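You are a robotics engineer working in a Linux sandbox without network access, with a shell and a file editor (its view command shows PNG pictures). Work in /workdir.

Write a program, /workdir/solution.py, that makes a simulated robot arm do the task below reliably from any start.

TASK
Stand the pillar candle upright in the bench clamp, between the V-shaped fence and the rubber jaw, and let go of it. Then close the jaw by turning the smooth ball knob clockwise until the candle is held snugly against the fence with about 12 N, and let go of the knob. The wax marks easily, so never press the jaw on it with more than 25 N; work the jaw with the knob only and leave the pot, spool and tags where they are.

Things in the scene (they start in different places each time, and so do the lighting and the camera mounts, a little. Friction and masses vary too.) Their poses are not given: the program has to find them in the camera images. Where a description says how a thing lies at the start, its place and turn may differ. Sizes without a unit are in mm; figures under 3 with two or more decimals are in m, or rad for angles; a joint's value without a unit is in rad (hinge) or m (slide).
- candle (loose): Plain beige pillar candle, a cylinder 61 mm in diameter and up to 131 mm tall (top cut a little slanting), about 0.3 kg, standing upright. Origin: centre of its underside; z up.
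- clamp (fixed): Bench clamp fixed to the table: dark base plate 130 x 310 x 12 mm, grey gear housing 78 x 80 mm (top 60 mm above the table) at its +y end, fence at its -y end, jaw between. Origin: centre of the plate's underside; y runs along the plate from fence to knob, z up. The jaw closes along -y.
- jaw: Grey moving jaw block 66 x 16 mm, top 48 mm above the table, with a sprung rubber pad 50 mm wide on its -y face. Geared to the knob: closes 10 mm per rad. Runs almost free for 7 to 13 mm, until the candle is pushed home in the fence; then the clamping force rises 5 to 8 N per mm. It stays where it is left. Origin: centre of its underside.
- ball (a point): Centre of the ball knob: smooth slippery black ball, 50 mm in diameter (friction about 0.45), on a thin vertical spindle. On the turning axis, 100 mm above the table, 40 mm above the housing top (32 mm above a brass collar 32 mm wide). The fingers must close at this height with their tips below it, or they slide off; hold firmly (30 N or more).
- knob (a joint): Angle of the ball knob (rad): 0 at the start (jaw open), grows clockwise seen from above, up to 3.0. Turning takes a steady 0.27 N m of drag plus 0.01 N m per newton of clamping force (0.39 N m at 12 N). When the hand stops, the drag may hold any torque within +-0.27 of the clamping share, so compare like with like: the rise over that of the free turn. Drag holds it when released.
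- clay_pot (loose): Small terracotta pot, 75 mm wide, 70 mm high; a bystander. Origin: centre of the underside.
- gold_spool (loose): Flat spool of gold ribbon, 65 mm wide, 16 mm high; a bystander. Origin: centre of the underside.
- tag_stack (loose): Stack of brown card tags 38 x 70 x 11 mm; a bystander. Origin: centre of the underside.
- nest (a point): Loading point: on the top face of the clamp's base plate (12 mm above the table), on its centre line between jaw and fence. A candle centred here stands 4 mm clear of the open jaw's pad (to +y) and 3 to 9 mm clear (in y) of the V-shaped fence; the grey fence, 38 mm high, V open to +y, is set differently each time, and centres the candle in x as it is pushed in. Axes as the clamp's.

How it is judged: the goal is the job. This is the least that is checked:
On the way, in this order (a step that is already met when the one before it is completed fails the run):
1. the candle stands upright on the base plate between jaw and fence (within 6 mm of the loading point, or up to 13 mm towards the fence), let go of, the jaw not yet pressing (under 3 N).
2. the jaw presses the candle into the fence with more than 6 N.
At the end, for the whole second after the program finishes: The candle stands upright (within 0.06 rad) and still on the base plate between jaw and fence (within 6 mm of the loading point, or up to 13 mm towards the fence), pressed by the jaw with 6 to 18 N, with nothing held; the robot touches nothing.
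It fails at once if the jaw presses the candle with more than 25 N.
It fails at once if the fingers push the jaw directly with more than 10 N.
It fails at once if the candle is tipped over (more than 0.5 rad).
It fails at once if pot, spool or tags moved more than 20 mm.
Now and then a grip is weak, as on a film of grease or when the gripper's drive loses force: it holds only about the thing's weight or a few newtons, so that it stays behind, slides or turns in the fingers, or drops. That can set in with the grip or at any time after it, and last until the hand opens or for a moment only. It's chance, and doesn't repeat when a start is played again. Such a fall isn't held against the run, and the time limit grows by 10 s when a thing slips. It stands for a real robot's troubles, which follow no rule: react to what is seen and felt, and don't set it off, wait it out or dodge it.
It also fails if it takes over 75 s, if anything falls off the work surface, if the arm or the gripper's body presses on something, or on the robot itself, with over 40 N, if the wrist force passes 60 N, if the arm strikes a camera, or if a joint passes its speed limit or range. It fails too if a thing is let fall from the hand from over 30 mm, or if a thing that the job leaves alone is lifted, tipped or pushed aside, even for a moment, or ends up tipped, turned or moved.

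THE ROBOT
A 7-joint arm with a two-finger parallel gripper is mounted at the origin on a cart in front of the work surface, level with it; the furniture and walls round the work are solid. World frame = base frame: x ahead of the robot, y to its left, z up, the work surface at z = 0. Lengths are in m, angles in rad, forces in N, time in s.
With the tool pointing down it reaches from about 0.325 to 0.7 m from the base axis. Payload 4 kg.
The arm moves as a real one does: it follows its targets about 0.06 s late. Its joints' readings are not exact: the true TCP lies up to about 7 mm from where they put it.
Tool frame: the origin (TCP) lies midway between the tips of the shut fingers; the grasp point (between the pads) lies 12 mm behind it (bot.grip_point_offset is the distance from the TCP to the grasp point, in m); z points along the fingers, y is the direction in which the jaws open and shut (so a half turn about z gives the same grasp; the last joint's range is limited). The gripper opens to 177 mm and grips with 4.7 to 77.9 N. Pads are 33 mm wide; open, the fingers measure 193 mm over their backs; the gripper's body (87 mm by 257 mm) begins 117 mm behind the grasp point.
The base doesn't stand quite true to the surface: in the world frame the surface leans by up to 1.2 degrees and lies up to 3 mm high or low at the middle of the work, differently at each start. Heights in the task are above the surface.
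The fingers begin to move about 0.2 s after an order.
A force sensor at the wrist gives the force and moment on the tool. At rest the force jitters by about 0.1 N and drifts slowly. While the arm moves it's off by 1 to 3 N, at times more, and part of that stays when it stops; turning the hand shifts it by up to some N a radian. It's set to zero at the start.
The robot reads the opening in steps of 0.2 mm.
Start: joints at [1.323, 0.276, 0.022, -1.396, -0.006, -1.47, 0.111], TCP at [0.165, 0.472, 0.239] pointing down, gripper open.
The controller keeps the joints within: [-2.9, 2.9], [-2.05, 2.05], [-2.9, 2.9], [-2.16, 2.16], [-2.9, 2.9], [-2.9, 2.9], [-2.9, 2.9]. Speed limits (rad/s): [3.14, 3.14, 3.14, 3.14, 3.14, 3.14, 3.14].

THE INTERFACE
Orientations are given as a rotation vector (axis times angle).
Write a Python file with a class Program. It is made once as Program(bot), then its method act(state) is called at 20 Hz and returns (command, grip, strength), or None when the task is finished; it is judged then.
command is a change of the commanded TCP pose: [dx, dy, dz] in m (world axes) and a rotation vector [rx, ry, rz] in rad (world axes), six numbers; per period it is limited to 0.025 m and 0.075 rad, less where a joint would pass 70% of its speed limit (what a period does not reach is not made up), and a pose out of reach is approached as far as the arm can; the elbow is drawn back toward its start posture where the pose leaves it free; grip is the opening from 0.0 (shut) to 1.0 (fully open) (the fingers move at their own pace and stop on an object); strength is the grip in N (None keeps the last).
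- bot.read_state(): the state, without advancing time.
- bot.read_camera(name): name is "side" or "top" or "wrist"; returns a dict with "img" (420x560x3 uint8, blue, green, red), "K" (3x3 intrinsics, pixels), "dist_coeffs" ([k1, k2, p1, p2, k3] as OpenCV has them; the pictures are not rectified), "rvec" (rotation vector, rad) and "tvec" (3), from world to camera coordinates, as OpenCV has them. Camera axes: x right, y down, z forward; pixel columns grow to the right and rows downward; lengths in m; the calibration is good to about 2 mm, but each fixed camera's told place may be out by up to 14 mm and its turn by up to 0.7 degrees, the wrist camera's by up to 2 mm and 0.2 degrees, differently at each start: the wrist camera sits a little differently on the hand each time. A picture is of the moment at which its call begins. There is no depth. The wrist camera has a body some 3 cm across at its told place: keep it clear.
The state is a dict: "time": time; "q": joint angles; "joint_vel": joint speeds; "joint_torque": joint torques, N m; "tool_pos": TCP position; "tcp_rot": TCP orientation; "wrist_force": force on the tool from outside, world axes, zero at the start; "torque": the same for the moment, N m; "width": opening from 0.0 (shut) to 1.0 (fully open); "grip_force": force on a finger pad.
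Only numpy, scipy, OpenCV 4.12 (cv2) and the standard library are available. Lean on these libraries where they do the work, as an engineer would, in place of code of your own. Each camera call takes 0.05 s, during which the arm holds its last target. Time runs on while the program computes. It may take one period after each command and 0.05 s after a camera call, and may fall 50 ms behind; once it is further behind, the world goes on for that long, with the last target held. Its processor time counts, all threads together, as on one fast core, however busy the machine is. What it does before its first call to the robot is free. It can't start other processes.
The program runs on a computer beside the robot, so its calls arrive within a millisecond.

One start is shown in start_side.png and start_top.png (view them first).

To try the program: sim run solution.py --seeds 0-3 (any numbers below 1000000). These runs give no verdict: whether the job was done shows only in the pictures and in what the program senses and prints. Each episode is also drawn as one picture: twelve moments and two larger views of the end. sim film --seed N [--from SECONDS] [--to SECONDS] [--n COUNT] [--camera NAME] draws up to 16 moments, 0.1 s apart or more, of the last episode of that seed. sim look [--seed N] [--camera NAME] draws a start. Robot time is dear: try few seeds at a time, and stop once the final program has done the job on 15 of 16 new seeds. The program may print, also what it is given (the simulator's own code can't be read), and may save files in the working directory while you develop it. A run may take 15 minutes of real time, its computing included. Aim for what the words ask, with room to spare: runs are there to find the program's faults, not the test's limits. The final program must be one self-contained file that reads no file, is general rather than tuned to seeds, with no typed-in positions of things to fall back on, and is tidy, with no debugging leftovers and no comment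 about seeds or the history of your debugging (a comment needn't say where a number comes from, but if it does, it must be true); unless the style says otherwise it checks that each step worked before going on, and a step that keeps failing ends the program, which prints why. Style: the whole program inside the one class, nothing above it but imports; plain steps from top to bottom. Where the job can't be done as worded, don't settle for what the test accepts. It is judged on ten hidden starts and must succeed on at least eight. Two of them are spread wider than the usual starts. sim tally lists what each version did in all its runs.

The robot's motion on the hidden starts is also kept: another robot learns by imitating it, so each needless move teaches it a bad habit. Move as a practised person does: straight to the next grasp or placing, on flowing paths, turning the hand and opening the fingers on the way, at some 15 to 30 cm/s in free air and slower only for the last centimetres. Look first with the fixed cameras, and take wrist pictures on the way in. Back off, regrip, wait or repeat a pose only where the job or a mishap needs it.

View /workdir/start_side.png

View /workdir/start_top.png

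```bash
cd /workdir; ls -la; sim --help; sim run --help; sim look --help; sim film --help; nproc; python3 -c "import cv2,scipy,sys;print(cv2.__version__,scipy.__version__,sys.version)"
```

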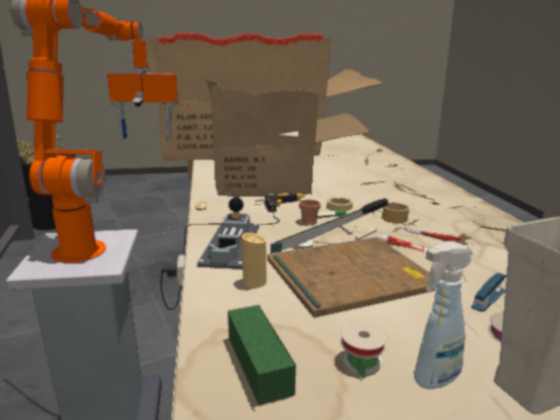

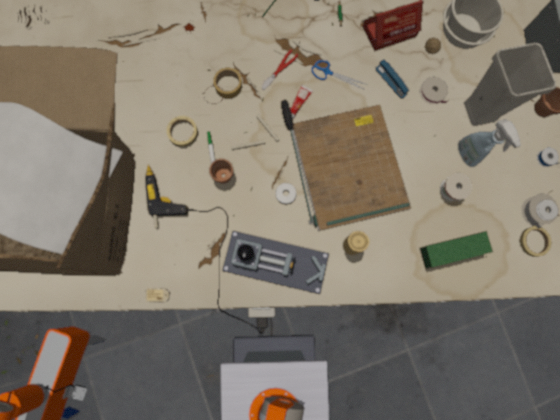

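```text
total 568
drwxr-xr-x  3 agent agent   4096 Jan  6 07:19 .
drwxr-xr-x 23 root  root    4096 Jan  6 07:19 ..
drwxr-xr-x  2 agent agent   4096 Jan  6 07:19 pics
-rw-r--r--  1 agent agent 240885 Jan  1  1970 start_side.png
-rw-r--r--  1 agent agent 327560 Jan  1  1970 start_top.png
usage: sim [-h] {run,look,film,tally} ...

positional arguments:
  {run,look,film,tally}

options:
  -h, --help            show this help message and exit
usage: sim run [-h] [--seeds SEEDS] [--film] program

positional arguments:
  program

options:
  -h, --help     show this help message and exit
  --seeds SEEDS
  --film
usage: sim look [-h] [--seed SEED] [--camera CAMERA]

options:
  -h, --help       show this help message and exit
  --seed SEED
  --camera CAMERA
usage: sim film [-h] [--seed SEED] [--from START] [--to STOP] [--n N]
                [--camera CAMERA]

options:
  -h, --help       show this help message and exit
  --seed SEED
  --from START
  --to STOP
  --n N
  --camera CAMERA
4
4.12.0 1.16.1 3.13.15 (main, Aug  5 2026, 12:25:43) [GCC 15.3.0]
```

```bash
cd /workdir; mkdir -p d; sim look --seed 1; sim look --seed 1 --camera wrist; sim look --seed 2 --camera top; ls pics; sim tally
cat > grab.py <<'E'
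import numpy as np, cv2, pickle, time, os
class Program:
    def __init__(s,bot):
        s.bot=bot
    def act(s,state):
        c={n:s.bot.read_camera(n) for n in ("top","side","wrist")}
        n=len([f for f in os.listdir('/workdir/d') if f.startswith('g')])
        pickle.dump((state,c),open('/workdir/d/g%d.pk'%n,'wb'))
        if n==0:
            print(state); print(s.bot.grip_point_offset, dir(s.bot))
        for k,v in c.items(): print(k,{a:np.round(b,4).tolist() for a,b in v.items() if a!='img'})
        return None
E
sim run grab.py --seeds 0; ls d pics
```

```text
picture: /workdir/pics/look_1.png
picture: /workdir/pics/look_2.png
picture: /workdir/pics/look_3.png
look_1.png
look_2.png
look_3.png
no runs yet
seed 0: ran (1.45 s)
  peaks (forces smoothed over 0.04 s; joint_speed as a share of its limit): {'wrist_N': 0.52, 'joint_speed': 0.0}
  printed:
    {'time': 0.0, 'q': array([ 1.32472261,  0.27979452,  0.02617865, -1.39995142, -0.00609249,
           -1.46772966,  0.11197311]), 'joint_vel': array([-0.00398894,  0.00293242, -0.00239122, -0.00268039, -0.00401882,
            0.00469976,  0.00174199]), 'joint_torque': array([-8.83424773e-02, -2.18259498e+01, -8.27391338e-01,  1.15197080e+01,
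           -1.58561547e+00, -1.21481435e-01,  1.44157277e-02]), 'tool_pos': array([0.16264537, 0.47218891, 0.23496225]), 'tcp_rot': array([ 2.55572783,  1.82181113, -0.00799081]), 'wrist_force': array([0., 0., 0.]), 'torque': array([-0.00192778, -0.00124696, -0.00289968]), 'grip_force': 0.0, 'width': 0.9998647125140925}
    0.0115 ['MotionError', '__class__', '__delattr__', '__dict__', '__dir__', '__doc__', '__eq__', '__format__', '__ge__', '__getattribute__', '__getstate__', '__gt__', '__hash__', '__init__', '__init_subclass__', '__le__', '__lt__', '__module__', '__ne__', '__new__', '__reduce__', '__reduce_ex__', '__repr__', '__setattr__', '__sizeof__', '__str__', '__subclasshook__', '__weakref__', 'grip_point_offset', 'read_camera', 'read_state']
    top {'K': [[444.1072, 0.0, 281.0434], [0.0, 444.1072, 212.0032], [0.0, 0.0, 1.0]], 'dist_coeffs': [-0.0906, 0.0, 0.0, 0.0, 0.0], 'rvec': [2.1294, -2.1376, 0.1617], 'tvec': [-0.0013, 0.6036, 1.31]}
    side {'K': [[440.933, 0.0, 275.605], [0.0, 440.933, 210.4257], [0.0, 0.0, 1.0]], 'dist_coeffs': [-0.0645, 0.0, 0.0, 0.0, 0.0], 'rvec': [1.913, -0.1898, 0.0895], 'tvec': [-0.5661, 0.1253, 1.277]}
    wrist {'K': [[446.476, 0.0, 278.6533], [0.0, 446.476, 205.2653], [0.0, 0.0, 1.0]], 'dist_coeffs': [-0.0724, 0.0, 0.0, 0.0, 0.0], 'rvec': [-2.8598, 0.48, 0.0601], 'tvec': [-0.0181, 0.4539, 0.5856]}
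1 run
d:
g0.pk

pics:
look_1.png
look_2.png
look_3.png
```

```bash
cd /workdir; sim run grab.py --seeds 1-11 | grep -v peaks| cut -c1-260 | head -30; ls d; python3 -c "
import pickle,cv2,numpy as np
for cam in ('top','side','wrist'):
  I=[pickle.load(open('d/g%d.pk'%i,'rb'))[1][cam]['img'] for i in range(12)]
  cv2.imwrite('d/%s.png'%cam,np.vstack([np.hstack(I[3*r:3*r+3]) for r in range(4)]))
"
```

View /workdir/d/top.png

View /workdir/d/side.png

View /workdir/pics/look_2.png

```text
seed 1: ran (1.45 s)
  printed:
    top {'K': [[444.1072, 0.0, 281.0434], [0.0, 444.1072, 212.0032], [0.0, 0.0, 1.0]], 'dist_coeffs': [-0.0906, 0.0, 0.0, 0.0, 0.0], 'rvec': [2.1394, -2.1802, 0.1318], 'tvec': [0.0008, 0.5616, 1.321]}
    side {'K': [[440.933, 0.0, 275.605], [0.0, 440.933, 210.4257], [0.0, 0.0, 1.0]], 'dist_coeffs': [-0.0645, 0.0, 0.0, 0.0, 0.0], 'rvec': [1.966, -0.1817, 0.0783], 'tvec': [-0.5767, 0.0978, 1.2895]}
    wrist {'K': [[446.476, 0.0, 278.6533], [0.0, 446.476, 205.2653], [0.0, 0.0, 1.0]], 'dist_coeffs': [-0.0724, 0.0, 0.0, 0.0, 0.0], 'rvec': [-2.8637, 0.4786, 0.0627], 'tvec': [-0.017, 0.4562, 0.5858]}
seed 2: ran (1.45 s)
  printed:
    top {'K': [[444.1072, 0.0, 281.0434], [0.0, 444.1072, 212.0032], [0.0, 0.0, 1.0]], 'dist_coeffs': [-0.0906, 0.0, 0.0, 0.0, 0.0], 'rvec': [2.0918, -2.1604, 0.1522], 'tvec': [0.0054, 0.5902, 1.3341]}
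    side {'K': [[440.933, 0.0, 275.605], [0.0, 440.933, 210.4257], [0.0, 0.0, 1.0]], 'dist_coeffs': [-0.0645, 0.0, 0.0, 0.0, 0.0], 'rvec': [1.9076, -0.1671, 0.1013], 'tvec': [-0.5869, 0.138, 1.2766]}
    wrist {'K': [[446.476, 0.0, 278.6533], [0.0, 446.476, 205.2653], [0.0, 0.0, 1.0]], 'dist_coeffs': [-0.0724, 0.0, 0.0, 0.0, 0.0], 'rvec': [-2.8596, 0.4826, 0.0635], 'tvec': [-0.0165, 0.4539, 0.5856]}
seed 3: ran (1.45 s)
  printed:
    top {'K': [[444.1072, 0.0, 281.0434], [0.0, 444.1072, 212.0032], [0.0, 0.0, 1.0]], 'dist_coeffs': [-0.0906, 0.0, 0.0, 0.0, 0.0], 'rvec': [2.1203, -2.147, 0.1699], 'tvec': [-0.0146, 0.5796, 1.3235]}
    side {'K': [[440.933, 0.0, 275.605], [0.0, 440.933, 210.4257], [0.0, 0.0, 1.0]], 'dist_coeffs': [-0.0645, 0.0, 0.0, 0.0, 0.0], 'rvec': [1.9463, -0.1337, 0.1596], 'tvec': [-0.5883, 0.0649, 1.2671]}
    wrist {'K': [[446.476, 0.0, 278.6533], [0.0, 446.476, 205.2653], [0.0, 0.0, 1.0]], 'dist_coeffs': [-0.0724, 0.0, 0.0, 0.0, 0.0], 'rvec': [-2.8622, 0.4887, 0.0636], 'tvec': [-0.0156, 0.4562, 0.5858]}
seed 4: ran (1.45 s)
  printed:
    top {'K': [[444.1072, 0.0, 281.0434], [0.0, 444.1072, 212.0032], [0.0, 0.0, 1.0]], 'dist_coeffs': [-0.0906, 0.0, 0.0, 0.0, 0.0], 'rvec': [2.1067, -2.1868, 0.1729], 'tvec': [-0.0002, 0.5985, 1.2988]}
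    side {'K': [[440.933, 0.0, 275.605], [0.0, 440.933, 210.4257], [0.0, 0.0, 1.0]], 'dist_coeffs': [-0.0645, 0.0, 0.0, 0.0, 0.0], 'rvec': [1.9448, -0.1601, 0.1156], 'tvec': [-0.5863, 0.1155, 1.2822]}
    wrist {'K': [[446.476, 0.0, 278.6533], [0.0, 446.476, 205.2653], [0.0, 0.0, 1.0]], 'dist_coeffs': [-0.0724, 0.0, 0.0, 0.0, 0.0], 'rvec': [-2.8636, 0.479, 0.0629], 'tvec': [-0.0168, 0.4561, 0.5858]}
seed 5: ran (1.45 s)
  printed:
    top {'K': [[444.1072, 0.0, 281.0434], [0.0, 444.1072, 212.0032], [0.0, 0.0, 1.0]], 'dist_coeffs': [-0.0906, 0.0, 0.0, 0.0, 0.0], 'rvec': [2.0981, -2.1544, 0.1658], 'tvec': [-0.0045, 0.589, 1.3203]}
    side {'K': [[440.933, 0.0, 275.605], [0.0, 440.933, 210.4257], [0.0, 0.0, 1.0]], 'dist_coeffs': [-0.0645, 0.0, 0.0, 0.0, 0.0], 'rvec': [1.9097, -0.1535, 0.0774], 'tvec': [-0.5601, 0.1234, 1.2984]}
    wrist {'K': [[446.476, 0.0, 278.6533], [0.0, 446.476, 205.2653], [0.0, 0.0, 1.0]], 'dist_coeffs': [-0.0724, 0.0, 0.0, 0.0, 0.0], 'rvec': [-2.8676, 0.4821, 0.0627], 'tvec': [-0.0163, 0.4573, 0.5859]}
seed 6: ran (1.45 s)
  printed:
    top {'K': [[444.1072, 0.0, 281.0434], [0.0, 444.1072, 212.0032], [0.0, 0.0, 1.0]], 'dist_coeffs': [-0.0906, 0.0, 0.0, 0.0, 0.0], 'rvec': [2.1749, -2.1175, 0.1499], 'tvec': [-0.0428, 0.5764, 1.3452]}
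    side {'K': [[440.933, 0.0, 275.605], [0.0, 440.933, 210.4257], [0.0, 0.0, 1.0]], 'dist_coeffs': [-0.0645, 0.0, 0.0, 0.0, 0.0], 'rvec': [1.9407, -0.1675, 0.1084], 'tvec': [-0.5786, 0.1202, 1.2865]}
    wrist {'K': [[446.476, 0.0, 278.6533], [0.0, 446.476, 205.2653], [0.0, 0.0, 1.0]], 'dist_coeffs': [-0.0724, 0.0, 0.0, 0.0, 0.0], 'rvec': [-2.8677, 0.4795, 0.0595], 'tvec': [-0.0181, 0.4573, 0.586]}
g0.pk
g1.pk
g10.pk
g11.pk
g2.pk
g3.pk
g4.pk
g5.pk
g6.pk
g7.pk
g8.pk
g9.pk
```

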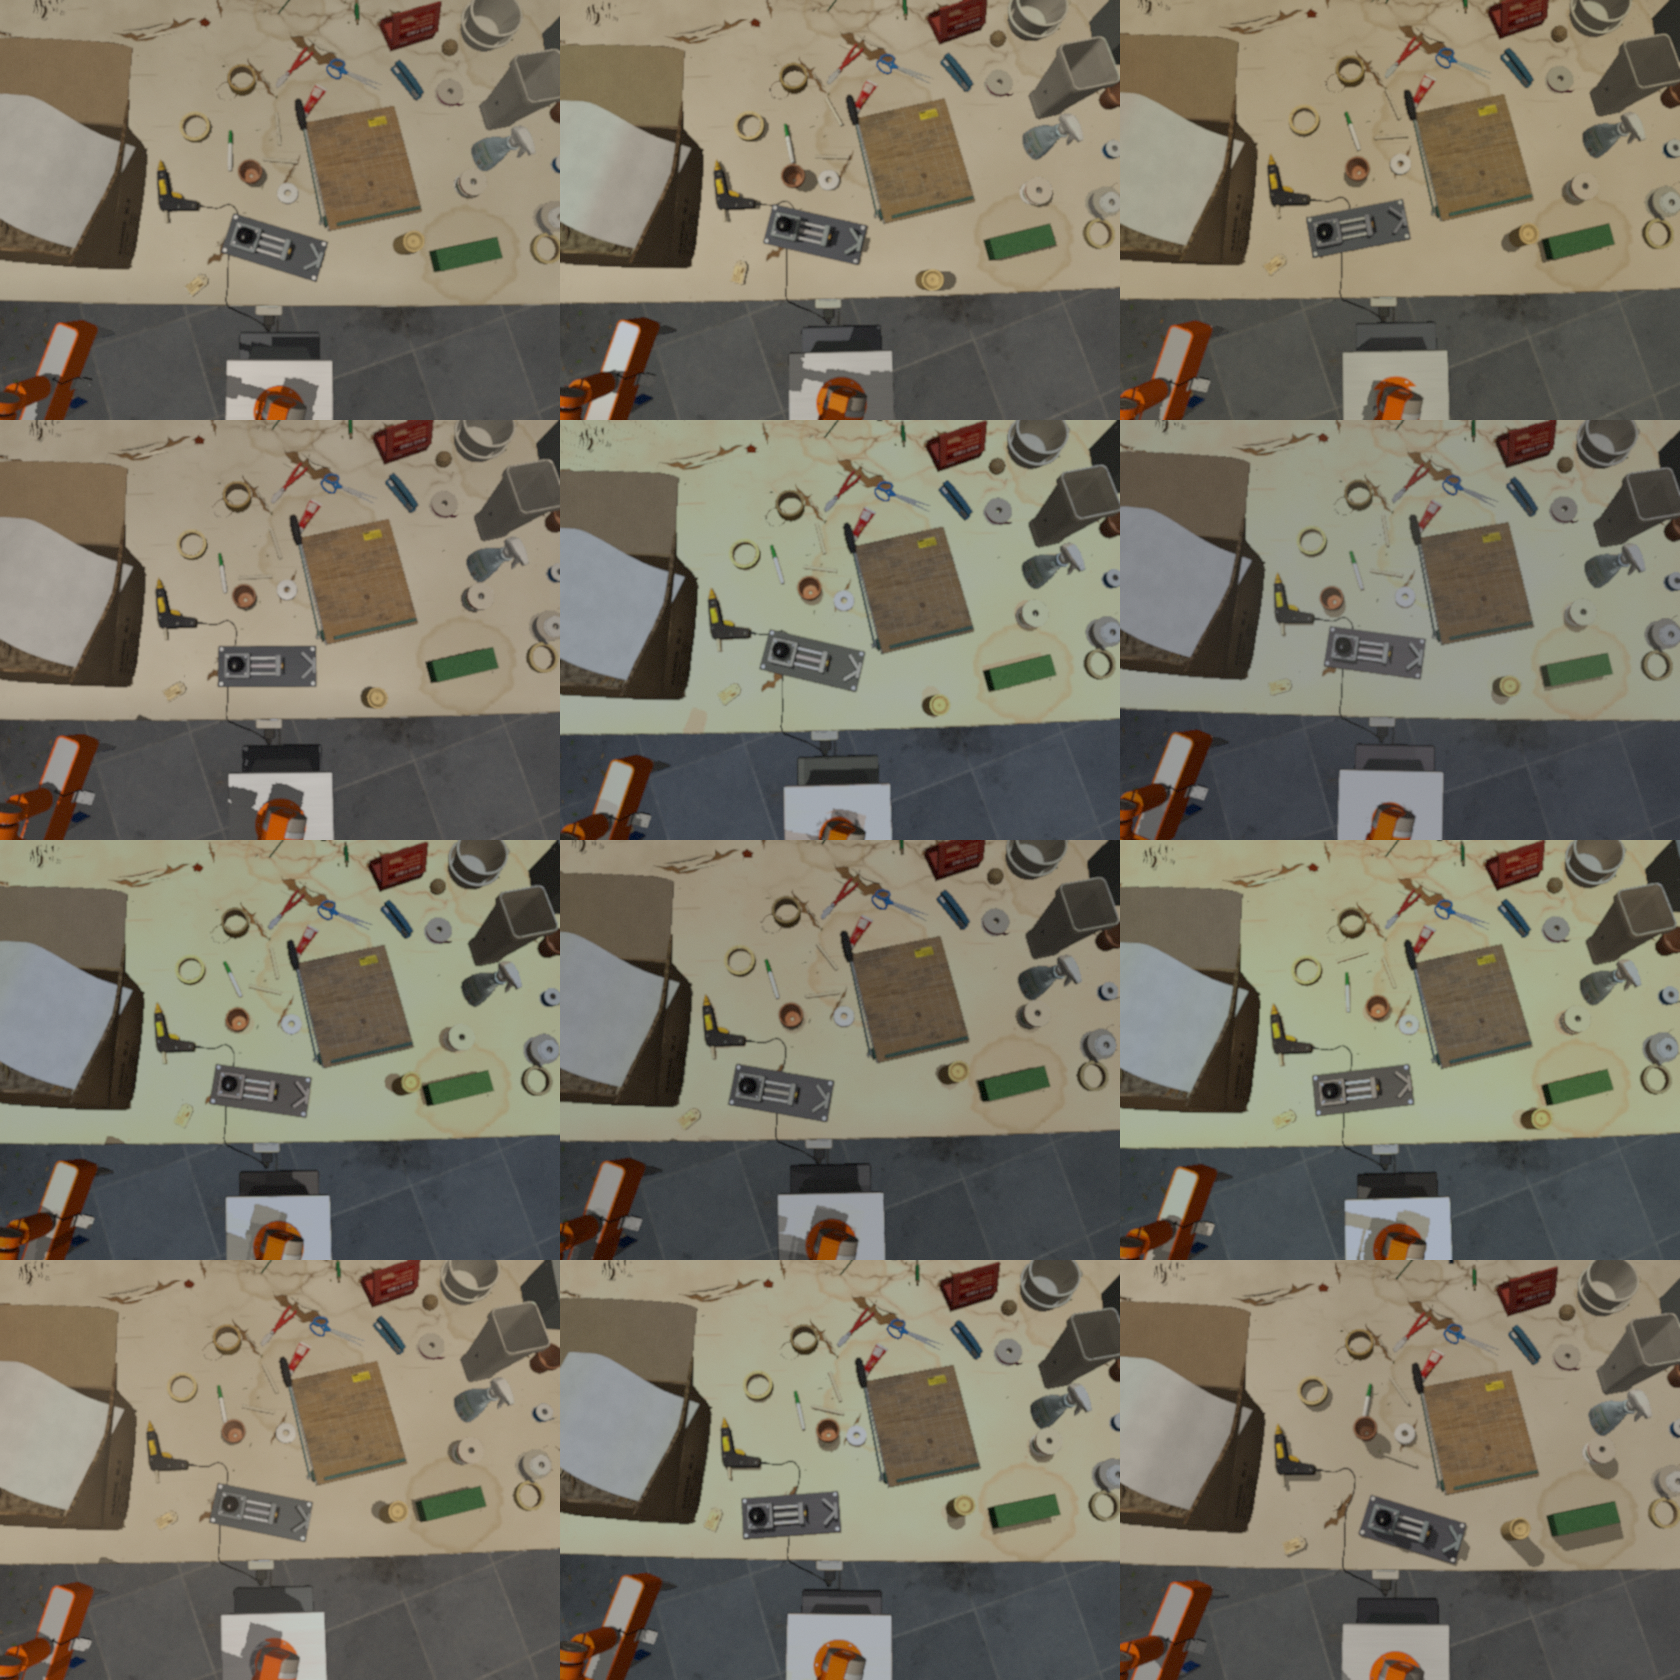

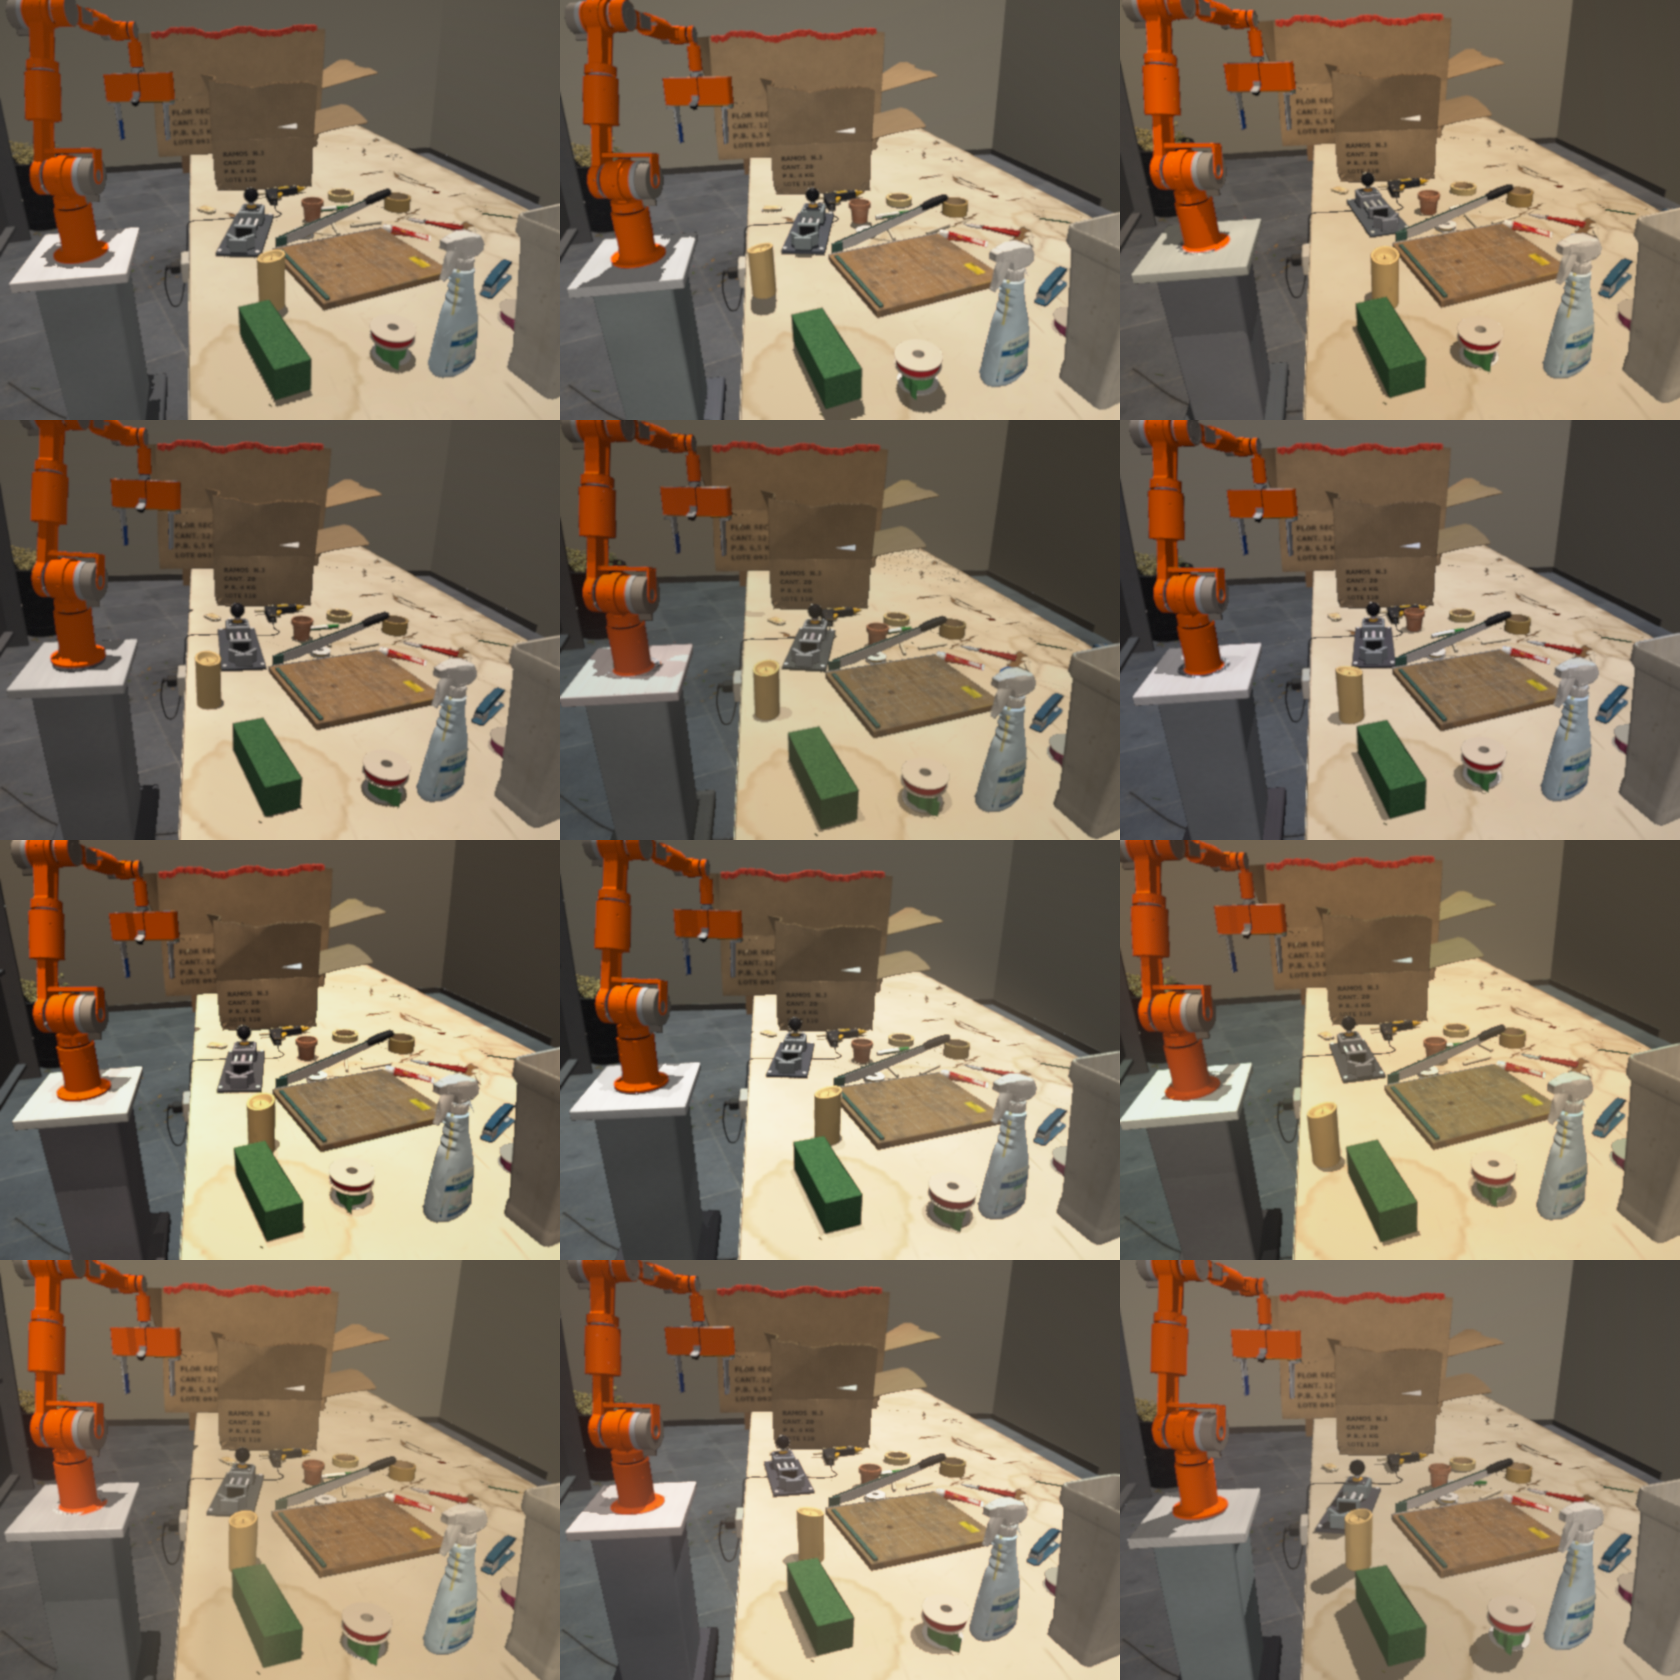

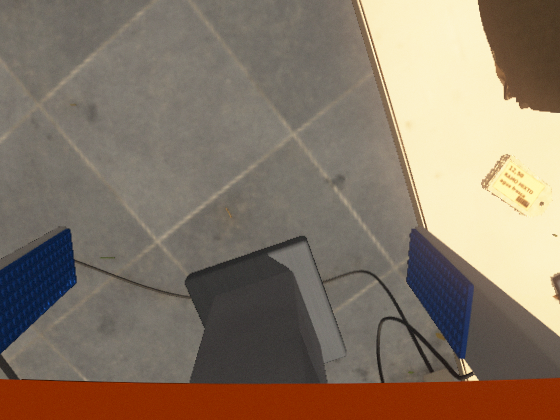

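```bash
cd /workdir; cat > u.py <<'E'
import pickle,cv2,numpy as np
from scipy.spatial.transform import Rotation as Rot
np.set_printoptions(precision=4,suppress=True,linewidth=160)
def proj(c,P): return cv2.projectPoints(np.asarray(P,float).reshape(-1,1,3),np.array(c['rvec'],float),np.array(c['tvec'],float),np.array(c['K']),np.array(c['dist_coeffs']))[0].reshape(-1,2)
def ortho(c,x0,x1,y0,y1,z,res):
    X,Y=np.meshgrid(np.arange(x1,x0,-res),np.arange(y1,y0,-res),indexing='ij')
    uv=proj(c,np.c_[X.ravel(),Y.ravel(),np.full(X.size,z)]).reshape(X.shape+(2,)).astype('f4')
    return cv2.remap(c['img'],uv,None,cv2.INTER_CUBIC)
def pos(c):
    R=Rot.from_rotvec(c['rvec']).as_matrix(); return -R.T@c['tvec'],R
E
python3 -c "
from u import *
O=[]
for i in range(12):
  s,c=pickle.load(open('d/g%d.pk'%i,'rb'))
  p,R=pos(c['wrist']);T=Rot.from_rotvec(s['tcp_rot']).as_matrix()
  if i<3: print(T.T@(p-s['tool_pos']),'\n',T.T@R.T,'\n',T,pos(c['top'])[0],pos(c['side'])[0],s['tool_pos'])
  if i in(0,1,5,11):O.append(ortho(c['top'],0.25,0.65,-0.6,0.6,0.012,0.001))
cv2.imwrite('d/o.png',np.vstack(O))
"
```

View /workdir/d/o.png

```text
[ 0.0815  0.0188 -0.2238] 
 [[-0.0005 -0.9716 -0.2365]
 [ 1.     -0.0004 -0.0003]
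 [ 0.0002 -0.2365  0.9716]] 
 [[ 0.3261  0.9453 -0.0024]
 [ 0.9453 -0.3261 -0.0054]
 [-0.0059 -0.0005 -1.    ]] [ 0.3864 -0.0157  1.3895] [ 0.3705 -1.2406  0.539 ] [0.1626 0.4722 0.235 ]
[ 0.0815  0.0188 -0.2238] 
 [[-0.0005 -0.9716 -0.2366]
 [ 1.     -0.0004 -0.0004]
 [ 0.0003 -0.2366  0.9716]] 
 [[ 0.328   0.9447 -0.0044]
 [ 0.9447 -0.328  -0.0048]
 [-0.0059 -0.0026 -1.    ]] [ 0.3642 -0.0389  1.4121] [ 0.3934 -1.2383  0.5523] [0.1626 0.4722 0.2349]
[ 0.0815  0.0188 -0.2238] 
 [[-0.0005 -0.9716 -0.2364]
 [ 1.     -0.0004 -0.0004]
 [ 0.0003 -0.2364  0.9716]] 
 [[ 0.3251  0.9457 -0.0036]
 [ 0.9457 -0.3251 -0.0016]
 [-0.0026 -0.0029 -1.    ]] [ 0.3986 -0.0064  1.3789] [ 0.3977 -1.2298  0.5783] [0.1621 0.4739 0.2362]
```

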